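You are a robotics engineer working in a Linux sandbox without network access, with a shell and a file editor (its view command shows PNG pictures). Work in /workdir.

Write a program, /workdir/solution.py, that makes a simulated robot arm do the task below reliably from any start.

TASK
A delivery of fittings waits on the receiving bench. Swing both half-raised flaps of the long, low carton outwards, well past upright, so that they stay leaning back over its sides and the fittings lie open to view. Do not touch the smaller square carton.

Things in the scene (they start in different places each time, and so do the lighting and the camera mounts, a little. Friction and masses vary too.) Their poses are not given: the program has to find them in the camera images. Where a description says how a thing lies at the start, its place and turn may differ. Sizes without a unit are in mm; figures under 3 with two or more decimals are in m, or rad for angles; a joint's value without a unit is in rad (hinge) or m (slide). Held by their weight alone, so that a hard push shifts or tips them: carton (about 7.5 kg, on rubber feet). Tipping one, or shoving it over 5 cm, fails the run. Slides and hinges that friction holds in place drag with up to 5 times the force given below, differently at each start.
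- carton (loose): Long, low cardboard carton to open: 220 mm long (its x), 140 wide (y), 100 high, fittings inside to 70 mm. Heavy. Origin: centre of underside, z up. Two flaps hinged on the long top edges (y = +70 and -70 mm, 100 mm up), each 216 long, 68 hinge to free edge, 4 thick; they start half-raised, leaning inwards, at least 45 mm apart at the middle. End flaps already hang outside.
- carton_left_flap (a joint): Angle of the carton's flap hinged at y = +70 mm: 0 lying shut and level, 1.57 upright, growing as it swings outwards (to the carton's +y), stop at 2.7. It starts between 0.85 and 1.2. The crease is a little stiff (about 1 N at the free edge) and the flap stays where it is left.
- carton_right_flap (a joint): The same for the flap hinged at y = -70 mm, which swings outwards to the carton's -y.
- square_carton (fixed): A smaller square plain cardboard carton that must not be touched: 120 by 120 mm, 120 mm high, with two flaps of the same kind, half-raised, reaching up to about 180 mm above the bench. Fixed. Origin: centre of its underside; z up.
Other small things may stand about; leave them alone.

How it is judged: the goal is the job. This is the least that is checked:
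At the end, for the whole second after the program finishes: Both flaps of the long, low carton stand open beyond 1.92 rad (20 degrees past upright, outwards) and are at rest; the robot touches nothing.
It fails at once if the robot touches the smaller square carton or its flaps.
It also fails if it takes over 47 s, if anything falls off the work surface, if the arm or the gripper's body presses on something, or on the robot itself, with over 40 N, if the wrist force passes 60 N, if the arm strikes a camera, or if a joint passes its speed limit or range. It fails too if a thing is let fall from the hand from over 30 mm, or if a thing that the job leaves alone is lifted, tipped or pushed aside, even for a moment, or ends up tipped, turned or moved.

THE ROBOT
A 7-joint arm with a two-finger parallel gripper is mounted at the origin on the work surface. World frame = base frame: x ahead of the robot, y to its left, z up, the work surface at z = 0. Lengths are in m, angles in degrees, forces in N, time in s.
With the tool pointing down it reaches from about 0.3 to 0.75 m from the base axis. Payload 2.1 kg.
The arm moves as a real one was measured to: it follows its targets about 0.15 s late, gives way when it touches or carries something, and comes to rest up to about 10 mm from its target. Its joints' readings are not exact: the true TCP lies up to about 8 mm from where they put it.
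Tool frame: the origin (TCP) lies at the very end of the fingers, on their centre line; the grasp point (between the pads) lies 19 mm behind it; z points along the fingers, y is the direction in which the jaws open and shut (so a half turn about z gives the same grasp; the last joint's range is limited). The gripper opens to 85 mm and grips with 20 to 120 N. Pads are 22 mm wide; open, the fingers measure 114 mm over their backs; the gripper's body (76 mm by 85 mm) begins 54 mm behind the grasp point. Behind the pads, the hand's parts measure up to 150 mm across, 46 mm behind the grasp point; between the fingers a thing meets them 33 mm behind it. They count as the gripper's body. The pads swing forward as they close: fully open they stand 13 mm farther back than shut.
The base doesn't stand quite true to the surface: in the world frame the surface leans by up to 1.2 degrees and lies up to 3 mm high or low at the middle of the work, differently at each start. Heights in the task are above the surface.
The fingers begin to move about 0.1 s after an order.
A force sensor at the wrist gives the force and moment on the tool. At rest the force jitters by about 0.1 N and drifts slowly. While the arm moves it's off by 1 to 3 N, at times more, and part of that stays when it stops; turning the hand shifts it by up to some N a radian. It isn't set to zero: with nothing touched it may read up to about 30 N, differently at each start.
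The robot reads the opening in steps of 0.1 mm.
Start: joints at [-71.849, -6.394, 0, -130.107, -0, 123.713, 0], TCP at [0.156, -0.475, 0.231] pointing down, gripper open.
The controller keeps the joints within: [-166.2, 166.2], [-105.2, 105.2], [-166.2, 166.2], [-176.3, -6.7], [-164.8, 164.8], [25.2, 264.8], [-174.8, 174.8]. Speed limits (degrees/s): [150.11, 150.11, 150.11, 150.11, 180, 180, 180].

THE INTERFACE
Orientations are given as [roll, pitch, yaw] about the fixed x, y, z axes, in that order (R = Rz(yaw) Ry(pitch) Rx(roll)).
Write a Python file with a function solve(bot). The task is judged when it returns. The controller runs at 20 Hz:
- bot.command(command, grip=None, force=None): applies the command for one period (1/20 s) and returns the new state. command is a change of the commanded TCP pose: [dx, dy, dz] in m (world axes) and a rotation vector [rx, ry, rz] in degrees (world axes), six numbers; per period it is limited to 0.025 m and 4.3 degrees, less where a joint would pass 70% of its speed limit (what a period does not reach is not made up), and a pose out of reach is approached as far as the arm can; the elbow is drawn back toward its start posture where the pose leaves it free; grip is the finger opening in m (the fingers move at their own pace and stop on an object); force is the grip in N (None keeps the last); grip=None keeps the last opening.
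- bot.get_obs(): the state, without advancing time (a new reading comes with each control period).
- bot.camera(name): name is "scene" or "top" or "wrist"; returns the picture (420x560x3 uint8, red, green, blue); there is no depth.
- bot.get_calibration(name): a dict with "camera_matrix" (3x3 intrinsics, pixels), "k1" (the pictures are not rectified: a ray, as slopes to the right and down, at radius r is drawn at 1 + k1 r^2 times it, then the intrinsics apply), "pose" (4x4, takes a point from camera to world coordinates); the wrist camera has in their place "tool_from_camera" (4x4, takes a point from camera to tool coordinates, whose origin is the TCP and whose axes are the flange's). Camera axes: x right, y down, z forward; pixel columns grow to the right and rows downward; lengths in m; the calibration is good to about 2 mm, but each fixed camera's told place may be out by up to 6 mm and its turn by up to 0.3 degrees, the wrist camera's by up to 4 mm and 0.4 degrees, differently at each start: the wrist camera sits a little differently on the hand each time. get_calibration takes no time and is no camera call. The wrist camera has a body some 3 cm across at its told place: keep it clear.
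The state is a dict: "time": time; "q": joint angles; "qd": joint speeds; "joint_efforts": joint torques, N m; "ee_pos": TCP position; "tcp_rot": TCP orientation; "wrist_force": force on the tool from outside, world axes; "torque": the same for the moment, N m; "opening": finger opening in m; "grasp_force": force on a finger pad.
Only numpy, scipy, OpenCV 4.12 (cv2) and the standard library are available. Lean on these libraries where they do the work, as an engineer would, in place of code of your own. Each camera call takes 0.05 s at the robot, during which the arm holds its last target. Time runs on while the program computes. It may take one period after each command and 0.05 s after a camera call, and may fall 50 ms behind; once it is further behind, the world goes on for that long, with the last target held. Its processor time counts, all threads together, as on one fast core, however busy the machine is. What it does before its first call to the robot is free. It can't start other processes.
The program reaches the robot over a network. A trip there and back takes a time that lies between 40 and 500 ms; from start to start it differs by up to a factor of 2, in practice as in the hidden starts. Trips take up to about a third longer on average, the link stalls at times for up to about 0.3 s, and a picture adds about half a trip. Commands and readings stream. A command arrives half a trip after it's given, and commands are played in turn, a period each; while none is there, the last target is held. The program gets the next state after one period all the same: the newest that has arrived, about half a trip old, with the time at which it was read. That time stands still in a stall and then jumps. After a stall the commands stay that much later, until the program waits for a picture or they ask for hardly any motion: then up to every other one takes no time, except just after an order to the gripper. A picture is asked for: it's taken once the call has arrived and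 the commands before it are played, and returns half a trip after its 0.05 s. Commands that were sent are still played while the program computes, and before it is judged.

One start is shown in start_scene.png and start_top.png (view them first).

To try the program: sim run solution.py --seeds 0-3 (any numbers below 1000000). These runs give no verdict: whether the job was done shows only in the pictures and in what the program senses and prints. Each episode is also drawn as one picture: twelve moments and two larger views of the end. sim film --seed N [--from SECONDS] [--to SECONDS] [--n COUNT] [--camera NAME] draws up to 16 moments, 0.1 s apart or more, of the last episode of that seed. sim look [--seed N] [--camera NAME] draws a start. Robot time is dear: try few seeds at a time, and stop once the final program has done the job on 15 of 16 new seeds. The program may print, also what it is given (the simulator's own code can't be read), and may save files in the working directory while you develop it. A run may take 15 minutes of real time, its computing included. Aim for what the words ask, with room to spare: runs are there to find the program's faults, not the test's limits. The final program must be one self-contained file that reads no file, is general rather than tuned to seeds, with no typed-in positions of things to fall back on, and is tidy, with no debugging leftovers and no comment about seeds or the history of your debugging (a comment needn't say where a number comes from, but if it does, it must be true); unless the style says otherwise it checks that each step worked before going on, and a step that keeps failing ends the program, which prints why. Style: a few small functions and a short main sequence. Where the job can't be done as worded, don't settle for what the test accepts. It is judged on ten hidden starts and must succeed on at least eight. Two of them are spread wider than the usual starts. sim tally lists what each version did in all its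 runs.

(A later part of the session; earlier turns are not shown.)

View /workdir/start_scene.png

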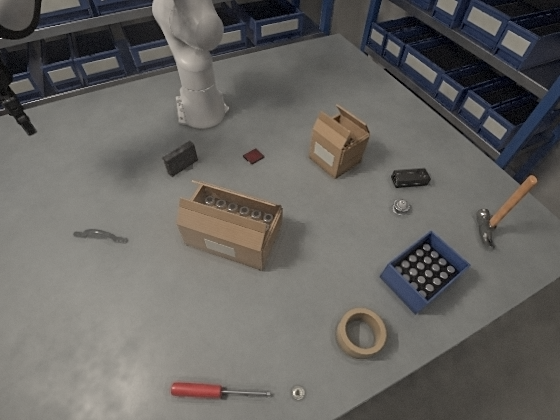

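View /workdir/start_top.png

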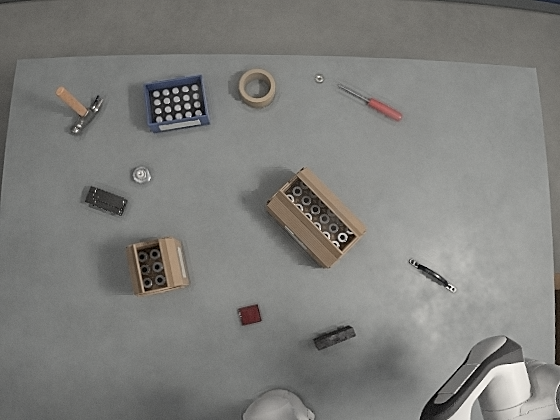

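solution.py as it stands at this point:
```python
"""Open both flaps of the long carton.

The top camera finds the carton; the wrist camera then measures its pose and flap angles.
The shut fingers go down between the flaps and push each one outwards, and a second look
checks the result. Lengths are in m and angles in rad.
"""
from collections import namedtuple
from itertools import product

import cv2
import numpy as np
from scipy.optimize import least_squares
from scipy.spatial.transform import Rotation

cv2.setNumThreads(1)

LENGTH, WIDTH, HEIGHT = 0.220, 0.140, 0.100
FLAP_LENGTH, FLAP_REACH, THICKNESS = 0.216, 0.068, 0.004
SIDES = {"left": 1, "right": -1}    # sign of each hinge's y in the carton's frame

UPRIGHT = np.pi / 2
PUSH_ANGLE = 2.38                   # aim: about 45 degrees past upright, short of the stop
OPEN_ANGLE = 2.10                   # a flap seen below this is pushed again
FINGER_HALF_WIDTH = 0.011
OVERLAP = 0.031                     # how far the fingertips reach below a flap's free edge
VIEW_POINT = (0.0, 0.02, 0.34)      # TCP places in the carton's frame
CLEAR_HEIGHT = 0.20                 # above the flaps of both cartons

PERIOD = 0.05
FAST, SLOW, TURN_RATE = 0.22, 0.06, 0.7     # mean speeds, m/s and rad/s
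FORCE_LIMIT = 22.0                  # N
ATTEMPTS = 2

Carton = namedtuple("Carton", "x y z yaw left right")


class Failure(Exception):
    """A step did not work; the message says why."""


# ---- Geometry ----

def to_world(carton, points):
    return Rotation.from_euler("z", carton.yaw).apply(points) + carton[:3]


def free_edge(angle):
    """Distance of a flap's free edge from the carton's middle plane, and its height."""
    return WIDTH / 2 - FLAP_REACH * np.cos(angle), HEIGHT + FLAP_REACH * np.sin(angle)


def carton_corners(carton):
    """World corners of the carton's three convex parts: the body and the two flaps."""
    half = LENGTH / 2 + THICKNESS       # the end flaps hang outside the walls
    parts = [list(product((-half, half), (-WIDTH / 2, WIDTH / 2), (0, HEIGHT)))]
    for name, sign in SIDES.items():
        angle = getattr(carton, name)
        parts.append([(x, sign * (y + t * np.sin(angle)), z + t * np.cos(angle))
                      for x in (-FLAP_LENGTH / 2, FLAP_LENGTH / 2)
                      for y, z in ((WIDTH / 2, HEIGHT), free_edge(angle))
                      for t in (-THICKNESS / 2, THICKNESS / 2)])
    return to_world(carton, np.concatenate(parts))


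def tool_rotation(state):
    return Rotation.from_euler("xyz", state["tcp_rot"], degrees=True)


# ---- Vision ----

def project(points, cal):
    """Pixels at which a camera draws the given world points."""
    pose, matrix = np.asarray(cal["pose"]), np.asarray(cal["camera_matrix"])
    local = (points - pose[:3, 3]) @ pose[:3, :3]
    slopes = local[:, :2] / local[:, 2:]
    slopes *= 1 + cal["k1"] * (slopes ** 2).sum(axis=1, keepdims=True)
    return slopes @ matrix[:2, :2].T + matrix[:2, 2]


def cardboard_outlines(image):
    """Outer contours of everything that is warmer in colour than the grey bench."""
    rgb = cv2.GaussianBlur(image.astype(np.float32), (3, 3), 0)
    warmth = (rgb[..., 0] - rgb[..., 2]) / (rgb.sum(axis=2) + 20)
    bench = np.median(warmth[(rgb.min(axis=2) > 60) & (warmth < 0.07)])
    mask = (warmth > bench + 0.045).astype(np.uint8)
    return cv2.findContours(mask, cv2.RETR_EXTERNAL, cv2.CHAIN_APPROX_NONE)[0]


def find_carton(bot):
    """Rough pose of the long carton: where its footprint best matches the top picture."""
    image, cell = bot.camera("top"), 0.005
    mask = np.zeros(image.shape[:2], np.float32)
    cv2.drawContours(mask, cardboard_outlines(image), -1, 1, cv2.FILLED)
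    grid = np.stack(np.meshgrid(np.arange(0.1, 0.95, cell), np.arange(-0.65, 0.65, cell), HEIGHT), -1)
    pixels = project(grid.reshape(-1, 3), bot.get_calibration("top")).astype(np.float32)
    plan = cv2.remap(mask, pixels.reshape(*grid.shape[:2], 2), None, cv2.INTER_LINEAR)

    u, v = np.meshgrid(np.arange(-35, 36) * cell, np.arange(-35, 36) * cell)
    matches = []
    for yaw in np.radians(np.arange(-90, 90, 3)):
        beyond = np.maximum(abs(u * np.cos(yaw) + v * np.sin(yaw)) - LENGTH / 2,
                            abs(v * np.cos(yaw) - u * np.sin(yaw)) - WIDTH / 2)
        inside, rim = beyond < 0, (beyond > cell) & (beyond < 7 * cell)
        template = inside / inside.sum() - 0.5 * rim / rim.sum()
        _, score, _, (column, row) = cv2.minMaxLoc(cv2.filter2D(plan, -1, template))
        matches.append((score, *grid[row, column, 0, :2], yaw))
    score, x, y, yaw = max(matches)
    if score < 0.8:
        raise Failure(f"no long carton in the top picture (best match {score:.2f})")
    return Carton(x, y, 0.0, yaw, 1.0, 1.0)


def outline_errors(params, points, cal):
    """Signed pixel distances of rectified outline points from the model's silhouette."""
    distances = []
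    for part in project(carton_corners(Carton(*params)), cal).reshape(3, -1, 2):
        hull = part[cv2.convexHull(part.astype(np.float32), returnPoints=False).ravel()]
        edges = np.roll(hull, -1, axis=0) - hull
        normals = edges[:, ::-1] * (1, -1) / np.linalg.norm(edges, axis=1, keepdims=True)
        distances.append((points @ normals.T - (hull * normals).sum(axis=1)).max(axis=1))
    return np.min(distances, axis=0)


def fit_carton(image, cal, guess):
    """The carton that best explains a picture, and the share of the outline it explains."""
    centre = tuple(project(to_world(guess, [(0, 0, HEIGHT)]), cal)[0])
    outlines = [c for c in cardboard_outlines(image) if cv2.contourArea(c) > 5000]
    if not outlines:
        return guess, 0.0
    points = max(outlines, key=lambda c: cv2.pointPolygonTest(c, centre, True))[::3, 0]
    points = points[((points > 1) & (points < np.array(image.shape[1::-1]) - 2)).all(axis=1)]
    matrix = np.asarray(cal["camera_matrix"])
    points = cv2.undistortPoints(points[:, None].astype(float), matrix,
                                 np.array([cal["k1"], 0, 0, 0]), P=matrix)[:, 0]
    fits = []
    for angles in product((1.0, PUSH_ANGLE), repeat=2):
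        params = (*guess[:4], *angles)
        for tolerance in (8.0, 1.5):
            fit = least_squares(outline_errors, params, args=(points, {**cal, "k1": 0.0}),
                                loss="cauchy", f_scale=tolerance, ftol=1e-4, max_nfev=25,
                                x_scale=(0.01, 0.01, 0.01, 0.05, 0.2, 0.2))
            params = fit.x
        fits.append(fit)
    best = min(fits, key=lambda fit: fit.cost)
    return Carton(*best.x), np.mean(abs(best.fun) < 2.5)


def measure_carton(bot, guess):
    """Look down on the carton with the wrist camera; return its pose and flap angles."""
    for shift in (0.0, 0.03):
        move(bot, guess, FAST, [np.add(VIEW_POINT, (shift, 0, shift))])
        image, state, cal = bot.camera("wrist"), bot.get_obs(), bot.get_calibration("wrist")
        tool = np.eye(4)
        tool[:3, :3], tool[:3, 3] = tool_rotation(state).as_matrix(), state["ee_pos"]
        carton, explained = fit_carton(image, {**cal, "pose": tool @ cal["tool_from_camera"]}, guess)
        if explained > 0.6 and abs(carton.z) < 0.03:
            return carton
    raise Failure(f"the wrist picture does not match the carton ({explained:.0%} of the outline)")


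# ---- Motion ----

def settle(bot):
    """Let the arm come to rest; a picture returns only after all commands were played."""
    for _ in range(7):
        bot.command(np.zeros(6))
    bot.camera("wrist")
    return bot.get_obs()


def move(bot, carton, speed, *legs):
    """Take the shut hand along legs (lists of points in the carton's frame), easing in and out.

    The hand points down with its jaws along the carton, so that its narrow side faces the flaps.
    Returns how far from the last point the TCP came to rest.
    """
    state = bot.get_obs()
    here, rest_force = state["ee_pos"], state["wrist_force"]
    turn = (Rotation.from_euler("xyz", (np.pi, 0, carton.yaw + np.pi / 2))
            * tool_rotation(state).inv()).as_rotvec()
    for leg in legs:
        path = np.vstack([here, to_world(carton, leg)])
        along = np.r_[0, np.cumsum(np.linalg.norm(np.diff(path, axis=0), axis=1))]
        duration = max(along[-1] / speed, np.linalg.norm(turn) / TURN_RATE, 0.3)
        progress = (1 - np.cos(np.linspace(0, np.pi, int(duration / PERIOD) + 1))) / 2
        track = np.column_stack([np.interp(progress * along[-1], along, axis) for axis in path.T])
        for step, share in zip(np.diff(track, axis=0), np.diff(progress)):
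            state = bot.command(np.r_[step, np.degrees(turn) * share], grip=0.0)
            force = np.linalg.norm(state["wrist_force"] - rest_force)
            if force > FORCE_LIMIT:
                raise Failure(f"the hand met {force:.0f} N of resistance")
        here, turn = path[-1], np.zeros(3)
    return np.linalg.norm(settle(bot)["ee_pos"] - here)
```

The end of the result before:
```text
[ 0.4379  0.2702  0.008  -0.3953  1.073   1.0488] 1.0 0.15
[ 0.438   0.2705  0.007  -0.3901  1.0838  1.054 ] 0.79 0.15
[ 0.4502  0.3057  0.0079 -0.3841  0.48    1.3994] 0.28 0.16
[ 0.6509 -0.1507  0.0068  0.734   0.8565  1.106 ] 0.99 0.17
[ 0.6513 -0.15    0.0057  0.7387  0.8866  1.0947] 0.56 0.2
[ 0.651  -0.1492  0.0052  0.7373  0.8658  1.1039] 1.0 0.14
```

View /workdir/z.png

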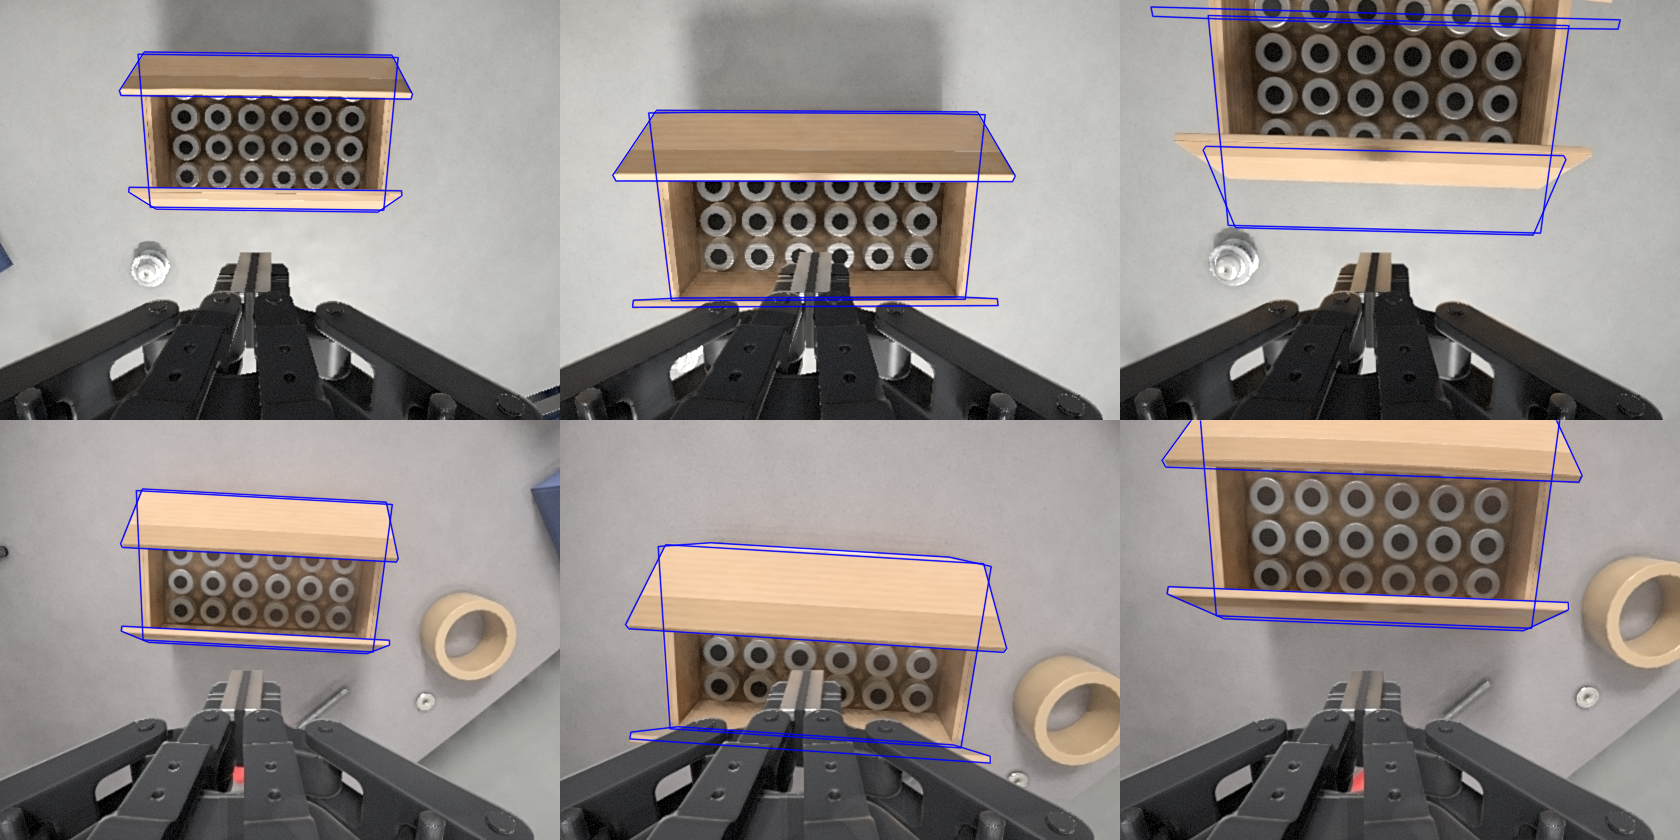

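```bash
cd /workdir; python3 - <<'E'
s=open('solution.py').read()
s=s.replace("VIEW_POINT = (0.0, 0.02, 0.34)      # TCP places in the carton's frame\n","VIEW_POINTS = ((0.0, -0.02, 0.34), (-0.03, -0.02, 0.32))    # TCP, in the carton's frame\n")
s=s.replace("""    for shift in (0.0, 0.03):
        move(bot, guess, FAST, [np.add(VIEW_POINT, (shift, 0, shift))])
""","""    for view_point in VIEW_POINTS:
        move(bot, guess, FAST, [view_point])
""")
s=s.replace("carton.yaw + np.pi / 2","carton.yaw - np.pi / 2")
s=s.replace("""    return Carton(x, y, 0.0, yaw, 1.0, 1.0)
""","""    # The carton is symmetric: take the heading that keeps the last joint well inside its range.
    lowest = np.arctan2(y, x) - np.radians(40)
    return Carton(x, y, 0.0, lowest + (yaw - lowest) % np.pi, START_ANGLE, START_ANGLE)
""")
s=s.replace("product((1.0, PUSH_ANGLE)","product((START_ANGLE, PUSH_ANGLE)")
s=s.replace("PUSH_ANGLE = 2.38 ","START_ANGLE = 1.0                   # roughly half-raised\nPUSH_ANGLE = 2.38 ")
s+='''

def move_exactly(bot, carton, speed, point, tolerance):
    """Move to a point, and make up what the arm falls short by."""
    for _ in range(3):
        miss = move(bot, carton, speed, [point])
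        if miss < tolerance:
            return
    raise Failure(f"the hand stays {1000 * miss:.0f} mm from where it should be")


def back_off(bot):
    """Lift the hand straight up until it is clear of the cartons."""
    rise = CLEAR_HEIGHT + 0.03 - settle(bot)["ee_pos"][2]
    for _ in range(int(rise / (SLOW * PERIOD))):
        bot.command([0, 0, SLOW * PERIOD, 0, 0, 0])
    settle(bot)


# ---- The job ----

def push_path(sign, angle):
    """Fingertip path that swings one flap out.

    Up to upright it follows the free edge's arc, so that the edge need not slide on the pads;
    from there it goes level, with the fingertips on the flap's inner face.
    """
    y, z = free_edge(np.linspace(min(angle, UPRIGHT), UPRIGHT, 5))
    y = np.append(y, WIDTH / 2 + (FLAP_REACH - OVERLAP) * np.tan(PUSH_ANGLE - UPRIGHT))
    z = np.append(z, z[-1])
    return [(0, sign * (out - FINGER_HALF_WIDTH - THICKNESS / 2), up - OVERLAP) for out, up in zip(y, z)]


def open_flaps(bot, carton, names):
    """Go down the middle of the gap, push the named flaps out and come up again."""
    left, right = free_edge(np.minimum((carton.left, carton.right), UPRIGHT))[0]
    if left + right < 2 * FINGER_HALF_WIDTH + 0.012:
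        raise Failure(f"the gap between the flaps is too narrow ({1000 * (left + right):.0f} mm)")
    middle = (left - right) / 2
    above = (0, middle, CLEAR_HEIGHT)
    move_exactly(bot, carton, FAST, above, 0.005)
    for name in names:
        path = push_path(SIDES[name], getattr(carton, name))
        start = (0, middle, path[0][2])
        move_exactly(bot, carton, SLOW, start, 0.008)
        move(bot, carton, SLOW, path, [(0, middle, path[-1][2])])
    move(bot, carton, FAST / 2, [above])


def unopened(carton):
    print(f"flaps seen at {carton.left:.2f} and {carton.right:.2f} rad")
    return [name for name in SIDES if getattr(carton, name) < OPEN_ANGLE]


def solve(bot):
    try:
        carton = measure_carton(bot, find_carton(bot))
        for _ in range(ATTEMPTS):
            open_flaps(bot, carton, unopened(carton))
            carton = measure_carton(bot, carton)
            if min(carton.left, carton.right) >= OPEN_ANGLE:
                print(f"done: flaps open to {carton.left:.2f} and {carton.right:.2f} rad")
                return
        raise Failure(f"the flaps stay at {carton.left:.2f} and {carton.right:.2f} rad")
    except Failure as failure:
        print(f"stopped: {failure}")
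        back_off(bot)
'''
open('solution.py','w').write(s)
E
cat > dbg_tail.py <<'E'

import pickle
_move,_fit,_solve=move,fit_carton,solve
LOG=[];VIEWS=[]
def fit_carton(im,cal,g):
    c,e=_fit(im,cal,g);print("  fit",np.round(c,3),round(e,2));VIEWS.append((im,cal,tuple(g),tuple(c)));return c,e
def move(bot,c,sp,*legs):
    n=len(LOG);m=_move(bot,c,sp,*legs);L=LOG[n:]
    F=np.array([s["wrist_force"] for s in L]);R=Rotation.from_euler("z",c.yaw).inv()
    P=R.apply(np.array([s["ee_pos"] for s in L])-c[:3])*1000
    print("  t=%.1f miss %.1f F %.1f"%(L[-1]["time"],m*1000,np.linalg.norm(F-F[0],axis=1).max()),"err",(P[-1]-np.array(legs[-1][-1])*1000).round(1),"y",P[:,1].min().round(),P[:,1].max().round(),"q7 %.0f q4 %.0f"%(L[-1]["q"][6],L[-1]["q"][3]));return m
class B:
    def __init__(s,b):s.b=b
    def __getattr__(s,k):return getattr(s.b,k)
    def command(s,*a,**k):
        o=s.b.command(*a,**k);LOG.append(o);return o
def solve(bot):
    _solve(B(bot))
    pickle.dump((VIEWS,LOG),open("/workdir/data/r_%d_%d.pk"%(VIEWS[0][3][0]*1000,VIEWS[0][3][1]*1000),"wb"))
E
cat solution.py dbg_tail.py > dbg.py; sim run dbg.py --seeds 1-3
```

```text
seed 1: ran (26.42 s, 0.69 s of it while the program computed)
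  peaks (forces smoothed over 0.04 s; joint_speed as a share of its limit): {'wrist_N': 9.48, 'joint_speed': 0.39}
  printed:
      t=3.4 miss 1.6 F 2.8 err [ 1.   1.3 -2.1] y -19.0 99.0 q7 35 q4 -80
      fit [ 0.649 -0.151  0.01   0.735  3.139  1.108] 0.9
    flaps seen at 3.14 and 1.11 rad
      t=4.9 miss 2.0 F 4.4 err [-1.8 -0.4 -7.9] y 1.0 17.0 q7 38 q4 -95
      t=6.6 miss 8.7 F 5.0 err [-4.  -2.3  7.4] y 13.0 20.0 q7 38 q4 -102
      t=7.4 miss 7.1 F 4.8 err [-3.8 -5.   3.3] y 10.0 13.0 q7 38 q4 -102
      t=11.5 miss 11.9 F 11.6 err [ 9.  -5.8 -5.3] y -83.0 10.0 q7 35 q4 -99
      t=12.7 miss 14.3 F 10.0 err [ 1.7 11.  -1.9] y 9.0 26.0 q7 36 q4 -100
      t=13.9 miss 4.2 F 3.4 err [-1.8  5.   4.8] y -15.0 28.0 q7 36 q4 -75
      fit [ 0.65  -0.151  0.01   0.734  0.654  2.257] 0.88
    flaps seen at 0.65 and 2.26 rad
      t=15.5 miss 0.9 F 4.1 err [-0.7  1.9 -6.9] y -25.0 -15.0 q7 34 q4 -85
      t=17.5 miss 5.1 F 1.2 err [-2.1  4.2  2.1] y -26.0 -22.0 q7 34 q4 -93
      t=22.2 miss 3.9 F 6.4 err [ 0.5 -3.8 -0.9] y -31.0 88.0 q7 34 q4 -93
      t=23.3 miss 3.6 F 1.6 err [ 0.9 -4.1  1.2] y -35.0 -31.0 q7 34 q4 -86
      t=24.4 miss 5.5 F 4.1 err [-3.2  2.3  4.7] y -33.0 -18.0 q7 34 q4 -73
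      fit [ 0.653 -0.153  0.008  0.732  2.17   2.221] 0.9
    done: flaps open to 2.17 and 2.22 rad
seed 2: ran (20.14 s, 0.43 s of it while the program computed)
  peaks (forces smoothed over 0.04 s; joint_speed as a share of its limit): {'wrist_N': 6.77, 'joint_speed': 0.33}
  printed:
      t=4.3 miss 2.0 F 2.7 err [ 0.4 -1.8 -2. ] y -22.0 793.0 q7 -38 q4 -114
      fit [0.438 0.269 0.008 2.747 1.039 1.075] 0.99
    flaps seen at 1.04 and 1.07 rad
      t=5.8 miss 2.1 F 3.7 err [ 2.4  3.1 -7.1] y -18.0 4.0 q7 -38 q4 -127
      t=7.6 miss 4.6 F 1.5 err [1.  3.5 3.1] y -0.0 4.0 q7 -35 q4 -133
      t=11.3 miss 4.8 F 7.7 err [-4.5 -1.8 -0.8] y -3.0 86.0 q7 -35 q4 -134
      t=12.1 miss 1.6 F 0.7 err [-0.9  1.1 -0.3] y -3.0 1.0 q7 -35 q4 -133
      t=15.8 miss 2.8 F 4.5 err [ 1.2 -0.1 -2.5] y -92.0 -1.0 q7 -34 q4 -130
      t=17.0 miss 3.0 F 2.3 err [-3.  -4.1  5.9] y -8.0 -1.0 q7 -36 q4 -130
      t=18.2 miss 4.1 F 4.3 err [-1.7  2.6  4.9] y -19.0 -2.0 q7 -36 q4 -113
      fit [0.439 0.269 0.009 2.744 2.176 2.331] 0.79
    done: flaps open to 2.18 and 2.33 rad
seed 3: ran (18.81 s, 0.48 s of it while the program computed)
  peaks (forces smoothed over 0.04 s; joint_speed as a share of its limit): {'wrist_N': 5.79, 'joint_speed': 0.31}
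  printed:
      t=3.0 miss 1.9 F 2.0 err [ 0.5  1.9 -2.1] y -224.0 -16.0 q7 63 q4 -94
      fit [ 0.59  -0.184  0.007  0.115  0.894  0.95 ] 0.99
    flaps seen at 0.89 and 0.95 rad
      t=4.5 miss 1.9 F 3.5 err [-1.6  3.1 -5.4] y -14.0 3.0 q7 68 q4 -105
      t=6.3 miss 4.4 F 1.3 err [-3.3  0.5  3.1] y -1.0 0.0 q7 68 q4 -111
      t=10.1 miss 2.8 F 6.3 err [ 0.8 -2.7 -0. ] y -4.0 85.0 q7 69 q4 -112
      t=10.9 miss 3.1 F 0.8 err [ 0.7 -1.4 -2.6] y -4.0 -2.0 q7 66 q4 -111
      t=14.6 miss 2.7 F 2.5 err [ 0.4  0.5 -2.5] y -93.0 -1.0 q7 64 q4 -107
      t=15.7 miss 3.7 F 1.8 err [5.  1.1 5.1] y -4.0 -0.0 q7 66 q4 -108
      t=16.8 miss 4.2 F 3.9 err [-1.4  3.8  5.9] y -17.0 1.0 q7 66 q4 -92
      fit [ 0.59  -0.185  0.008  0.112  2.124  2.283] 0.88
    done: flaps open to 2.12 and 2.28 rad
seed 1 drawn, picture: /workdir/pics/film_19_1.png
seed 2 drawn, picture: /workdir/pics/film_19_2.png
seed 3 drawn, picture: /workdir/pics/film_19_3.png
3 run
```

```bash
cd /workdir; cat > t3.py <<'E'
from solution import *
import pickle,glob,time,sys,os
ims=[]
for f in sorted(glob.glob('data/r_*.pk'),key=os.path.getmtime)[int(sys.argv[1]):]:
    V,L=pickle.load(open(f,'rb'))
    for im,cal,g,c0 in V:
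        t=time.time();c,e=fit_carton(im,cal,Carton(*g));print(f,np.round(c,3),round(e,2),round(time.time()-t,2))
        o=cardboard_outlines(im);im=im[...,::-1].copy();cv2.drawContours(im,o,-1,(0,255,0),1)
        for p in project(carton_corners(c),cal).reshape(3,-1,2): cv2.polylines(im,[cv2.convexHull((p*16).astype(np.int32))],True,(255,0,0),1,cv2.LINE_AA,4)
        ims.append(im[:340])
ims=ims[:16]
while len(ims)%4: ims.append(ims[0]*0)
cv2.imwrite('z.png',np.vstack([np.hstack(ims[i:i+4]) for i in range(0,len(ims),4)]))
E
python3 t3.py 0
```

View /workdir/z.png

View /workdir/pics/film_19_3.png

```text
data/r_589_-184.pk [ 0.59  -0.184  0.007  0.115  0.894  0.95 ] 0.99 0.14
data/r_589_-184.pk [ 0.59  -0.185  0.008  0.112  2.124  2.283] 0.88 0.2
data/r_438_268.pk [0.438 0.269 0.008 2.747 1.039 1.075] 0.99 0.13
data/r_438_268.pk [0.439 0.269 0.009 2.744 2.176 2.331] 0.79 0.16
data/r_649_-150.pk [ 0.649 -0.151  0.01   0.735  3.139  1.108] 0.9 0.18
data/r_649_-150.pk [ 0.65  -0.151  0.01   0.734  0.654  2.257] 0.88 0.16
data/r_649_-150.pk [ 0.653 -0.153  0.008  0.732  2.17   2.221] 0.9 0.19
```

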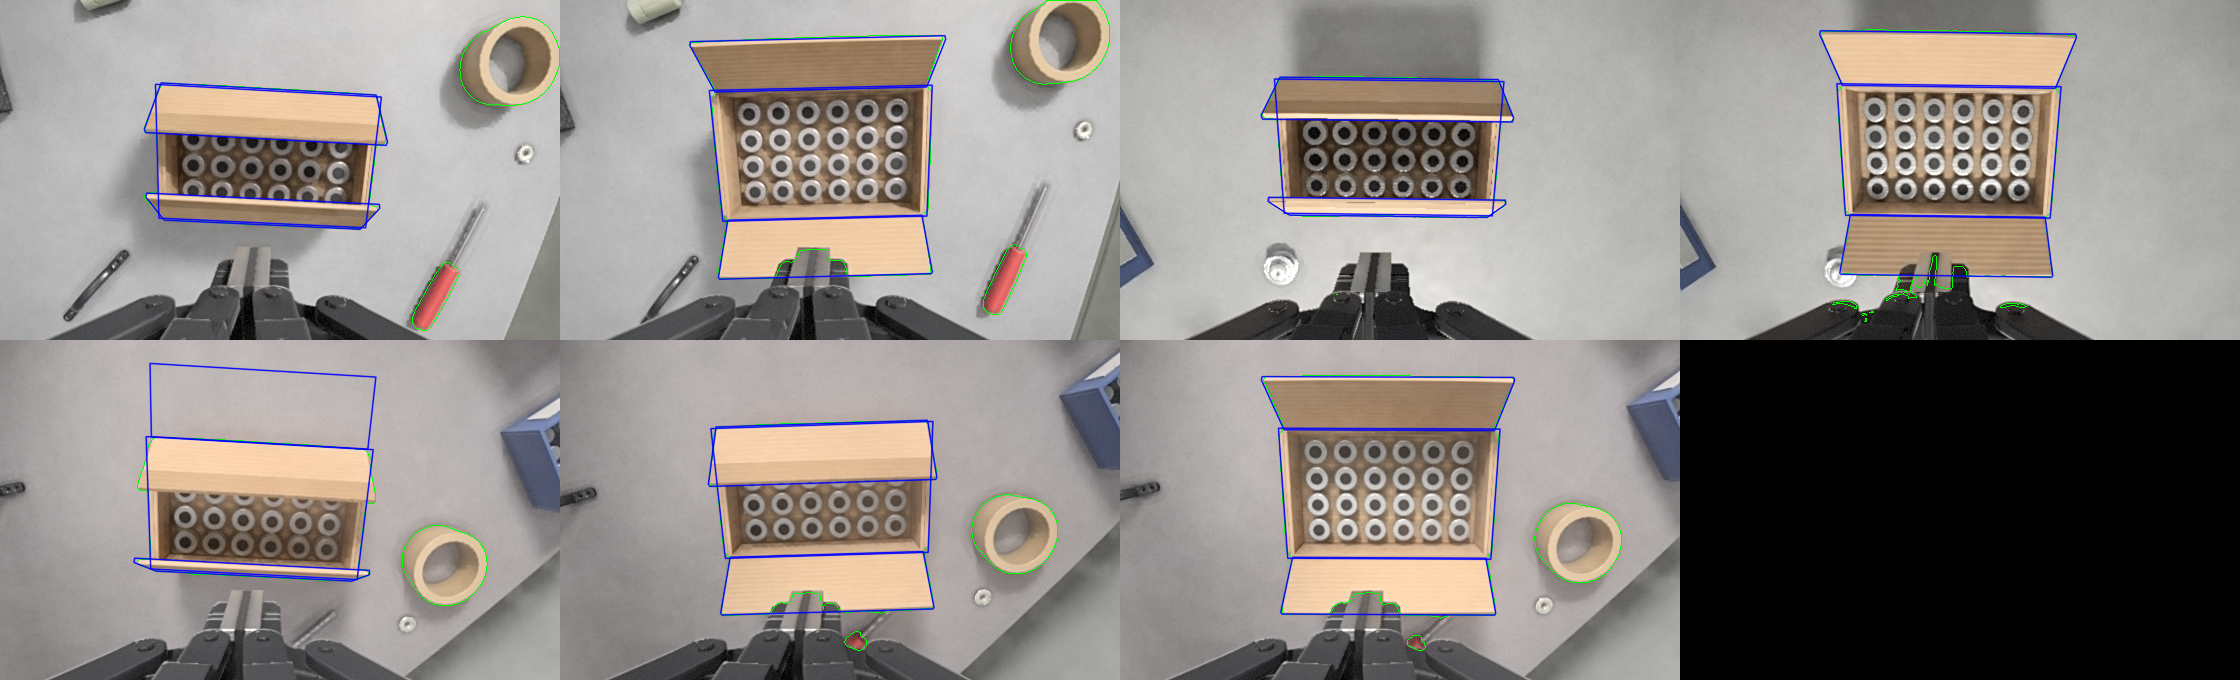

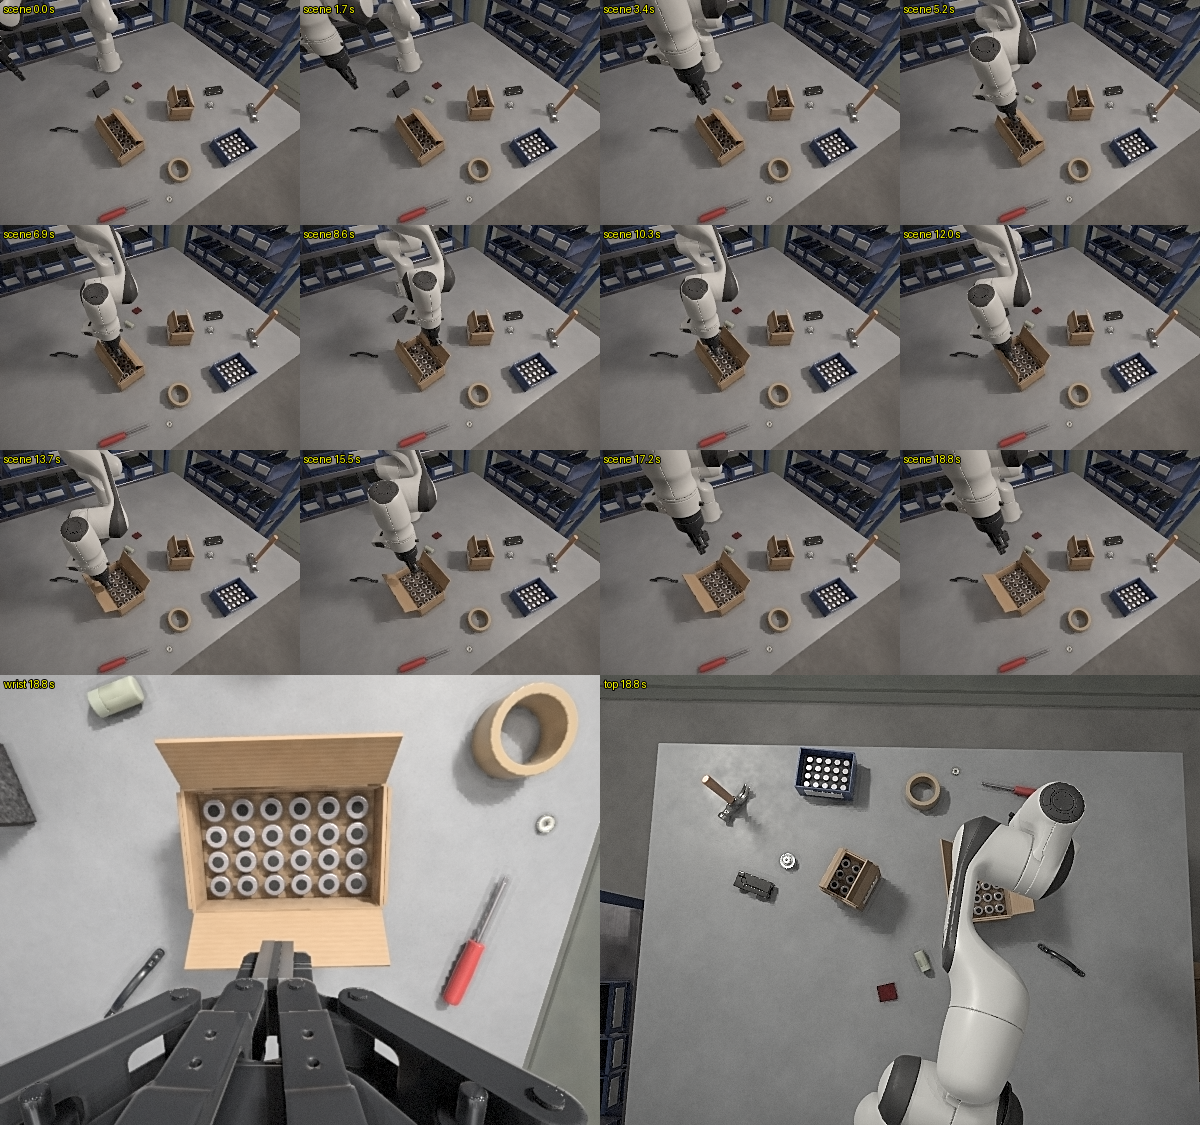

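```bash
cd /workdir; cat > t4.py <<'E'
import solution as S
from solution import *
import pickle,glob
def pts(im,cal,c):
    centre = tuple(project(to_world(c, [(0, 0, HEIGHT)]), cal)[0])
    p=max(cardboard_outlines(im), key=lambda k: cv2.pointPolygonTest(k, centre, True))[:,0]
    p=p[(p[:,1]>1)&((p[:,1]<245)|((abs(p[:,0]-255)>50)&(p[:,1]<290)))]
    K=cal['camera_matrix'];return cv2.undistortPoints(p[:,None].astype(float),K,np.array([cal['k1'],0,0,0]),P=K)[:,0]
G=[]
for f in sorted(glob.glob('data/h_*.pk')):
    d=pickle.load(open(f,'rb'));V=[]
    for im,o in d['views']:
        T=np.eye(4);T[:3,:3]=tool_rotation(o).as_matrix();T[:3,3]=o['ee_pos']
        cal={**d['wrist_cal'],'pose':T@d['wrist_cal']['tool_from_camera']}
        x,y,yaw=d['coarse'];c,e=fit_carton(im,cal,Carton(x,y,0,yaw,1,1))
        if e>.5: G.append((pts(im,cal,c),cal,c))
for f in glob.glob('data/r_*.pk'):
    for im,cal,g,c in pickle.load(open(f,'rb'))[0]:
        if c[4]<2.8: G.append((pts(im,cal,Carton(*c)),cal,Carton(*c)))
P=None
def corners(c):
    m,half,hy,hz,w=P
    parts=[list(product((-half,half),(-w,w),(0,HEIGHT)))]
    for name,sign in SIDES.items():
        a=getattr(c,name)
        parts.append([(x,sign*(y+t*np.sin(a)),z+t*np.cos(a)) for x in(-.108,.108) for y,z in((hy,hz),(hy-.068*np.cos(a),hz+.068*np.sin(a))) for t in(-.002,.002)])
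    return to_world(c,np.concatenate(parts))
S.carton_corners=corners
for free in([0],[0,1],[0,1,2,4],[0,1,2,3,4]):
    P0=np.array([0,.114,.07,.1,.07])
    def res(v):
        global P;P=P0.copy();P[free]=v[:len(free)];v=v[len(free):].reshape(-1,6)
        return np.concatenate([outline_errors(q,p,{**cal,'k1':0})-P[0] for q,(p,cal,c) in zip(v,G)])
    r=least_squares(res,np.r_[P0[free],np.ravel([g[2] for g in G])],loss='cauchy',x_scale='jac',max_nfev=25)
    print(P.round(4),r.cost.round(),(r.x[len(free):].reshape(-1,6)[:,2]*1000).round(1))
V,L=pickle.load(open('data/r_589_-184.pk','rb'));c=Carton(*V[0][3]);R=Rotation.from_euler('z',c.yaw).inv()
np.set_printoptions(suppress=True,precision=1)
for s in L[55:220:3]: print(round(s['time'],2),R.apply(s['ee_pos']-c[:3])*1000,R.apply(s['wrist_force']-L[0]['wrist_force']))
E
python3 t4.py
```

```text
[-0.0563  0.114   0.07    0.1     0.07  ] 1888.0 [ 8.3  7.1  7.1  6.1  5.3 10.3  8.6  8.6  9.6  6.8  8.8]
[0.7817 0.1146 0.07   0.1    0.07  ] 1803.0 [4.5 4.7 3.4 4.1 3.  6.1 3.8 4.  5.5 2.2 4.1]
[0.7492 0.1147 0.0701 0.1    0.0648] 1678.0 [4.4 4.7 3.2 4.5 3.  6.2 4.1 3.9 5.7 2.  4.4]
[0.7818 0.1136 0.0701 0.0972 0.0643] 1660.0 [7.4 7.2 6.2 7.1 5.5 9.3 7.4 7.  8.8 5.2 7.7]
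3.62 [ -3.2 -14.3 331.7] [ 0.1  0.  -0.2]
3.77 [ -3.2 -14.3 331.3] [0.  0.1 0.8]
3.92 [ -6.5 -11.  316.6] [0.5 0.5 3.4]
4.07 [ -6.2  -4.1 269. ] [ 0.6 -0.8  0.1]
4.22 [ -4.4   1.4 216.4] [ 1.9 -0.1 -2.1]
4.37 [ -2.9   2.9 193. ] [ 0.2 -0.2 -2.3]
4.72 [ -1.2  -0.3 199.2] [ 0.1  0.2 -0.3]
4.88 [ -1.3  -0.3 199.1] [ 0.1  0.3 -0. ]
5.03 [ -1.6  -0.7 198.8] [ 0.3 -0.  -0.1]
5.17 [ -2.8  -0.7 195.1] [ 0.2 -0.4  0.3]
5.33 [ -4.6  -0.2 185.8] [ 0.3 -0.4  0.4]
5.47 [ -5.2   0.1 172.1] [-0.   0.4 -0.2]
5.62 [ -4.9   0.1 156.6] [ 0.2 -0.   0.2]
5.78 [ -4.5   0.  142.7] [ 0.3 -0.3 -0.1]
5.92 [ -4.   -0.  132.1] [-0.5  0.6 -0.4]
6.08 [ -3.7  -0.4 126.2] [ 0.  -0.1 -0.2]
6.22 [ -3.4  -0.9 125.1] [-0.1  0.1  0.1]
6.58 [ -3.3  -1.7 124.9] [0.  0.2 0.1]
6.73 [ -3.3  -1.6 124.9] [0.1 0.1 0.2]
6.88 [ -2.7  -0.3 124.8] [-0.1 -0.4 -0.2]
7.03 [ -1.    5.5 123.8] [ 0.1 -0.6 -0.1]
7.18 [  1.5  14.5 122. ] [-0.2 -0.1 -0.4]
7.32 [  4.5  21.7 123.1] [-3.4 -3.9  0.6]
7.48 [  4.6  28.7 128. ] [-3.4 -4.3  1.4]
7.63 [  4.3  37.6 132.6] [-2.4 -4.   1.9]
7.78 [  4.6  49.2 135.6] [-2.5 -4.6  3.3]
7.93 [  5.   64.3 136.3] [-1.3 -3.7  3.1]
8.08 [  4.8  75.1 135.2] [ 0.4 -3.9  0.9]
8.23 [  4.8  81.8 133.3] [ 0.1 -4.5 -0.8]
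8.38 [  4.7  85.  131.8] [ 0.3 -5.2 -1.2]
8.53 [  4.7  85.2 132. ] [ 0.2 -3.  -0.8]
8.68 [  4.7  84.7 132.5] [0.2 0.3 0. ]
8.83 [  3.1  79.4 132.5] [-0.2  0.8  0. ]
8.98 [  0.2  68.5 132.9] [ 0.9 -0.4 -0.4]
9.13 [ -1.2  55.9 135.2] [ 0.2  0.3 -0.8]
9.28 [ -2.6  42.1 138. ] [-0.2  0.2  0.3]
9.43 [ -3.3  28.1 139. ] [-0.6  0.   0.2]
9.58 [ -2.7  15.5 138.1] [-0.2 -0.3  0.5]
9.73 [ -1.5   5.4 137.4] [ 0.2 -0.5  0.1]
9.88 [ -0.3  -1.4 137.2] [ 0.3 -0.4  0.1]
10.03 [  0.5  -4.1 137. ] [-0.   0.1 -0.2]
10.42 [  0.9  -4.1 137. ] [-0.1 -0.  -0.1]
10.57 [  0.9  -4.  136.7] [0.  0.2 0.3]
10.72 [ -0.1  -2.2 130.6] [ 0.3  0.2 -0.2]
10.87 [  0.1  -2.6 122.5] [-0.1 -0.1 -0.8]
11.22 [  2.2  -3.5 123.3] [-0.1 -0.  -0.1]
11.37 [  2.1  -3.4 123.3] [ 0.   0.  -0.1]
11.52 [  1.8  -4.6 123.6] [ 0.2  0.6 -0.3]
11.67 [  0.2 -10.5 124.9] [ 0.3  0.3 -0.4]
11.82 [ -0.9 -19.3 128.5] [-0.2  1.6 -0.6]
11.97 [ -1.2 -29.9 134.2] [ 0.8  1.6 -1.1]
12.12 [ -1.6 -43.9 138.1] [1.  1.4 0.1]
12.27 [ -1.8 -57.9 139.1] [ 0.7  1.8 -0.2]
12.42 [ -1.9 -69.8 137.6] [ 0.6  2.  -1.1]
12.57 [ -2.3 -80.6 137. ] [ 0.2  1.2 -0.4]
```

```bash
cd /workdir; python3 - <<'E'
s=open('solution.py').read()
a=s.index("def fit_carton");b=s.index("def measure_carton")
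s=s[:a]+'''def refine(start, points, cal):
    """Fit the pose alone, then pose and flaps together, ever less tolerant of stray points."""
    params = np.array(start)
    scale = np.array([0.01, 0.01, 0.01, 0.05, 0.2, 0.2])
    for free, tolerance in ((4, 8.0), (6, 3.0), (6, 1.5)):
        fit = least_squares(lambda head: outline_errors(Carton(*head, *params[free:]), points, cal),
                            params[:free], x_scale=scale[:free], loss="cauchy", f_scale=tolerance,
                            ftol=1e-4, max_nfev=25)
        params[:free] = fit.x
    return Carton(*params), np.mean(abs(fit.fun) < 2.5)


def lies_on(carton, blob, cal):
    """Whether the model covers only pixels of the blob, but for what the fingers may hide."""
    model = np.zeros_like(blob)
    for part in project(carton_corners(carton), cal).reshape(3, -1, 2):
        cv2.fillConvexPoly(model, cv2.convexHull(part.round().astype(np.int32)), 1)
    return (model & blob).sum() > 0.92 * model.sum()


def fit_carton(image, cal, guess):
    """The carton that best explains a picture, and the share of the outline it explains."""
    centre = tuple(project(to_world(guess, [(0, 0, HEIGHT)]), cal)[0])
    outlines = [c for c in cardboard_outlines(image) if cv2.contourArea(c) > 15000]
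    if not outlines:
        return guess, 0.0
    outline = max(outlines, key=lambda c: cv2.pointPolygonTest(c, centre, True))
    blob = cv2.fillPoly(np.zeros(image.shape[:2], np.uint8), [outline], 1)
    matrix = np.asarray(cal["camera_matrix"])
    points = cv2.undistortPoints(outline[::3].astype(float), matrix,
                                 np.array([cal["k1"], 0, 0, 0]), P=matrix)[:, 0]
    fits = [refine((*guess[:4], *angles), points, {**cal, "k1": 0.0})
            for angles in product((START_ANGLE, PUSH_ANGLE), repeat=2)]
    return max((fit for fit in fits if lies_on(fit[0], blob, cal)),
               key=lambda fit: fit[1], default=(guess, 0.0))


'''+s[b:]
s=s.replace("def outline_errors(params, points","def outline_errors(carton, points").replace("carton_corners(Carton(*params))","carton_corners(carton)")
s=s.replace("return np.min(distances, axis=0)","return np.min(distances, axis=0) - COLOUR_BLEED")
s=s.replace("half = LENGTH / 2 + THICKNESS       # the end flaps hang outside the walls","half = LENGTH / 2 + 0.005           # the end flaps hang outside the walls")
s=s.replace("\nUPRIGHT =","COLOUR_BLEED = 0.75                 # pixels by which cardboard's colour spills over its edge\n\nUPRIGHT =")
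s=s.replace("PUSH_ANGLE = 2.38                   # aim: about 45 degrees past upright, short of the stop","PUSH_ANGLE = 2.45                   # aim: 50 degrees past upright, short of the stop")
s=s.replace("duration = max(along[-1] / speed, np.linalg.norm(turn) / TURN_RATE, 0.3)","duration = 0.4 + max(along[-1] / speed, np.linalg.norm(turn) / TURN_RATE)")
s=s.replace("FAST, SLOW, TURN_RATE = 0.22, 0.06, 0.7     # mean speeds, m/s and rad/s","FAST, SLOW, TURN_RATE = 0.22, 0.07, 0.8     # m/s, m/s and rad/s")
s=s.replace("ATTEMPTS = 2\n","LAST_START = 30.0                   # s; a round begun later might not end in time\n")
a=s.index("def unopened")
s=s[:a]+'''def unopened(carton):
    """Names of the flaps that still need a push."""
    return [name for name in SIDES if getattr(carton, name) < OPEN_ANGLE]


def solve(bot):
    try:
        carton = measure_carton(bot, find_carton(bot))
        while unopened(carton):
            if bot.get_obs()["time"] > LAST_START:
                raise Failure("a flap is not open far enough, and there is no time for another push")
            open_flaps(bot, carton, unopened(carton))
            carton = measure_carton(bot, carton)
        print("done: both flaps are open")
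    except Failure as failure:
        print(f"stopped: {failure}")
        back_off(bot)
'''
s=s.replace("""0.03:
            return carton""","""0.03:
            print(f"flaps seen at {carton.left:.2f} and {carton.right:.2f} rad")
            return carton""")
open('solution.py','w').write(s)
E
cat > t5.py <<'E'
from solution import *
import pickle,glob,time,sys,os
rng=np.random.default_rng(0);np.set_printoptions(suppress=True,precision=3)
for f in sorted(glob.glob('data/r_*.pk'),key=os.path.getmtime):
    for im,cal,g,c0 in pickle.load(open(f,'rb'))[0]:
        t=time.time();c,e=fit_carton(im,cal,Carton(*g));t=time.time()-t;D=[];E=[]
        for k in range(int(sys.argv[1])):
            g2=np.array(c)+rng.uniform(-1,1,6)*[.03,.03,.012,.15,0,0]
            c2,e2=fit_carton(im,cal,Carton(*g2));E.append(e2)
            D.append(abs(np.array(c2)-c)*(e2>.6))
        print(np.array(c),round(e,2),round(t,2),'maxdev',np.max(D,0),'rej',sum(np.array(E)<=.6))
E
python3 t5.py 25
```

```text
[ 0.59  -0.185  0.002  0.115  0.919  0.979] 0.99 0.19 maxdev [0. 0. 0. 0. 0. 0.] rej 0
[ 0.591 -0.188  0.003  0.114  2.186  2.247] 0.9 0.21 maxdev [ 0.     0.     0.001  0.004  1.551 12.543] rej 0
[0.438 0.269 0.004 2.747 1.062 1.096] 0.99 0.19 maxdev [0. 0. 0. 0. 0. 0.] rej 0
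[0.44  0.27  0.005 2.744 2.208 2.322] 0.79 0.23 maxdev [ 0.     0.001  0.     0.001  7.757 12.566] rej 0
[ 0.651 -0.152  0.003  0.735  0.877  1.124] 0.99 0.18 maxdev [0. 0. 0. 0. 0. 0.] rej 0
[ 0.651 -0.152  0.005  0.733  0.686 14.843] 0.88 0.2 maxdev [ 0.     0.     0.     0.     0.    12.566] rej 0
[ 0.654 -0.154  0.003  0.731  2.213 14.778] 0.91 0.2 maxdev [ 0.     0.     0.     0.     0.    12.566] rej 1
```

```bash
cd /workdir; python3 - <<'E'
s=open('solution.py').read()
s=s.replace("""0.2, 0.2])
""","""0.2, 0.2])
    bounds = np.array([(-np.inf, np.inf)] * 4 + [(0, FLAP_STOP)] * 2).T
""")
s=s.replace("""                            params[:free], x_scale=scale[:free], loss="cauchy", f_scale=tolerance,
                            ftol=1e-4, max_nfev=25)""","""                            params[:free], bounds=bounds[:, :free], x_scale=scale[:free],
                            loss="cauchy", f_scale=tolerance, ftol=1e-4, max_nfev=25)""")
s=s.replace("UPRIGHT = np.pi / 2\n","UPRIGHT, FLAP_STOP = np.pi / 2, 2.7\n")
open('solution.py','w').write(s)
E
python3 t5.py 40; cat solution.py dbg_tail.py > dbg.py; sim run dbg.py --seeds 1,6,8,10
```

```text
[ 0.59  -0.185  0.002  0.115  0.919  0.979] 0.99 0.23 maxdev [0. 0. 0. 0. 0. 0.] rej 0
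[ 0.591 -0.188  0.003  0.114  2.185  2.247] 0.9 0.18 maxdev [0. 0. 0. 0. 0. 0.] rej 2
[0.438 0.269 0.004 2.747 1.062 1.096] 0.99 0.17 maxdev [0. 0. 0. 0. 0. 0.] rej 0
[0.44  0.27  0.005 2.744 2.208 2.322] 0.79 0.17 maxdev [0. 0. 0. 0. 0. 0.] rej 0
[ 0.651 -0.152  0.003  0.735  0.877  1.124] 0.99 0.2 maxdev [0. 0. 0. 0. 0. 0.] rej 0
[ 0.651 -0.152  0.005  0.733  0.686  2.277] 0.88 0.18 maxdev [0. 0. 0. 0. 0. 0.] rej 0
[ 0.654 -0.154  0.003  0.731  2.213  2.212] 0.91 0.18 maxdev [0. 0. 0. 0. 0. 0.] rej 1
seed 1: ran (22.47 s, 0.52 s of it while the program computed)
  peaks (forces smoothed over 0.04 s; joint_speed as a share of its limit): {'wrist_N': 3.3, 'joint_speed': 0.24}
  printed:
      t=3.8 miss 1.6 F 2.5 err [ 0.9  1.3 -1.8] y -19.0 99.0 q7 35 q4 -80
      fit [ 0.651 -0.152  0.003  0.735  0.878  1.124] 0.99
    flaps seen at 0.88 and 1.12 rad
      t=5.8 miss 4.0 F 2.1 err [-4.   1.7 -0.5] y -5.0 4.0 q7 36 q4 -90
      t=7.8 miss 3.6 F 0.9 err [-0.6  1.3  3.4] y -6.0 -4.0 q7 36 q4 -97
      t=12.3 miss 3.7 F 3.4 err [ 2.4 -2.7 -0.8] y -10.0 95.0 q7 36 q4 -98
      t=13.3 miss 0.9 F 0.7 err [-0.6 -0.6 -0.6] y -10.0 -7.0 q7 35 q4 -96
      t=17.4 miss 3.9 F 3.1 err [-0.3 -1.8 -3.2] y -98.0 -8.0 q7 33 q4 -93
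      t=18.9 miss 6.0 F 1.4 err [ 5.  -4.3  0.6] y -15.0 -9.0 q7 34 q4 -93
      t=20.5 miss 6.8 F 1.7 err [-2.2  8.1  4.3] y -13.0 -11.0 q7 34 q4 -76
      fit [ 0.652 -0.154  0.003  0.731  2.408  2.422] 0.89
    flaps seen at 2.41 and 2.42 rad
    done: both flaps are open
seed 6: ran (24.55 s, 0.49 s of it while the program computed)
  peaks (forces smoothed over 0.04 s; joint_speed as a share of its limit): {'wrist_N': 3.63, 'joint_speed': 0.26}
  printed:
      t=4.9 miss 1.9 F 3.2 err [ 1.7 -0.9 -1.8] y -21.0 797.0 q7 -42 q4 -77
      fit [0.653 0.174 0.008 2.649 0.889 0.904] 0.99
    flaps seen at 0.89 and 0.90 rad
      t=7.0 miss 3.3 F 2.3 err [ 1.8  3.7 -0.9] y -12.0 4.0 q7 -44 q4 -90
      t=9.1 miss 4.3 F 0.8 err [1.6 1.7 3.8] y 1.0 3.0 q7 -45 q4 -97
      t=13.5 miss 3.6 F 4.0 err [-2.  -2.8 -0.6] y -3.0 93.0 q7 -48 q4 -98
      t=14.8 miss 2.1 F 0.9 err [ 1.6 -1.7 -1.2] y -3.0 -2.0 q7 -47 q4 -96
      t=19.1 miss 3.5 F 3.1 err [-1.2 -2.4 -3.1] y -100.0 -2.0 q7 -45 q4 -91
      t=20.7 miss 6.0 F 1.0 err [-6.2 -3.4  1.3] y -6.0 -2.0 q7 -47 q4 -93
      t=22.4 miss 7.0 F 1.9 err [4.  8.5 5.7] y -11.0 -3.0 q7 -47 q4 -74
      fit [0.652 0.174 0.009 2.646 2.374 2.385] 0.87
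    flaps seen at 2.37 and 2.38 rad
    done: both flaps are open
seed 8: ran (25.41 s, 0.45 s of it while the program computed)
  peaks (forces smoothed over 0.04 s; joint_speed as a share of its limit): {'wrist_N': 3.89, 'joint_speed': 0.27}
  printed:
      t=4.2 miss 1.8 F 3.9 err [-4.6 -4.2 -3. ] y -576.0 -24.0 q7 86 q4 -126
      fit [0.456 0.149 0.003 0.127 1.033 0.936] 0.99
    flaps seen at 1.03 and 0.94 rad
      t=6.6 miss 5.1 F 1.5 err [-5.6  0.2  0.5] y -13.0 3.0 q7 98 q4 -134
      t=7.8 miss 1.5 F 0.7 err [ 1.   0.5 -0.6] y 3.0 3.0 q7 99 q4 -135
      t=9.8 miss 2.6 F 1.1 err [-1.9 -1.1  1.7] y 1.0 3.0 q7 101 q4 -140
      t=14.2 miss 9.7 F 4.4 err [ 7.7  2.1 -5.6] y 2.0 99.0 q7 104 q4 -139
      t=15.4 miss 2.9 F 0.7 err [-1.3 -2.6  0.2] y 0.0 5.0 q7 102 q4 -140
      t=19.8 miss 4.9 F 4.8 err [-1.2 -4.2  2.1] y -102.0 0.0 q7 99 q4 -141
      t=21.4 miss 4.3 F 1.1 err [ 4.3  1.5 -1.4] y -1.0 4.0 q7 101 q4 -136
      t=23.2 miss 4.5 F 1.5 err [-0.6  4.   2. ] y -16.0 4.0 q7 100 q4 -123
      fit [0.457 0.15  0.004 0.128 2.331 2.538] 0.83
    flaps seen at 2.33 and 2.54 rad
    done: both flaps are open
seed 10: ran (23.18 s, 0.5 s of it while the program computed)
  peaks (forces smoothed over 0.04 s; joint_speed as a share of its limit): {'wrist_N': 7.19, 'joint_speed': 0.21}
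  printed:
      t=4.3 miss 2.5 F 2.1 err [ 0.9 -2.3 -1.8] y -22.0 694.0 q7 -47 q4 -108
      fit [5.460e-01 1.040e-01 2.000e-03 2.621e+00 1.141e+00 1.207e+00] 1.0
    flaps seen at 1.14 and 1.21 rad
      t=6.4 miss 3.9 F 1.8 err [3.3 3.  0. ] y -19.0 1.0 q7 -48 q4 -119
      t=8.3 miss 2.9 F 0.8 err [0.4 0.9 2.7] y -1.0 1.0 q7 -48 q4 -124
      t=12.6 miss 4.8 F 7.3 err [-4.8 -0.4 -0.9] y -2.0 94.0 q7 -50 q4 -126
      t=13.7 miss 1.2 F 0.4 err [-0.9  0.8 -0.2] y -2.0 -1.0 q7 -49 q4 -124
      t=17.9 miss 3.3 F 4.3 err [ 0.1 -0.6 -3.2] y -96.0 -1.0 q7 -47 q4 -121
      t=19.5 miss 5.5 F 1.6 err [-4.9 -4.1  0.9] y -8.0 -3.0 q7 -49 q4 -122
      t=21.1 miss 5.9 F 2.2 err [1.1 5.1 3.2] y -16.0 -6.0 q7 -49 q4 -106
      fit [0.546 0.104 0.004 2.62  2.402 2.482] 0.75
    flaps seen at 2.40 and 2.48 rad
    done: both flaps are open
seed 1 drawn, picture: /workdir/pics/film_23_1.png
seed 6 drawn, picture: /workdir/pics/film_23_6.png
seed 8 drawn, picture: /workdir/pics/film_23_8.png
seed 10 drawn, picture: /workdir/pics/film_23_10.png
4 run
```

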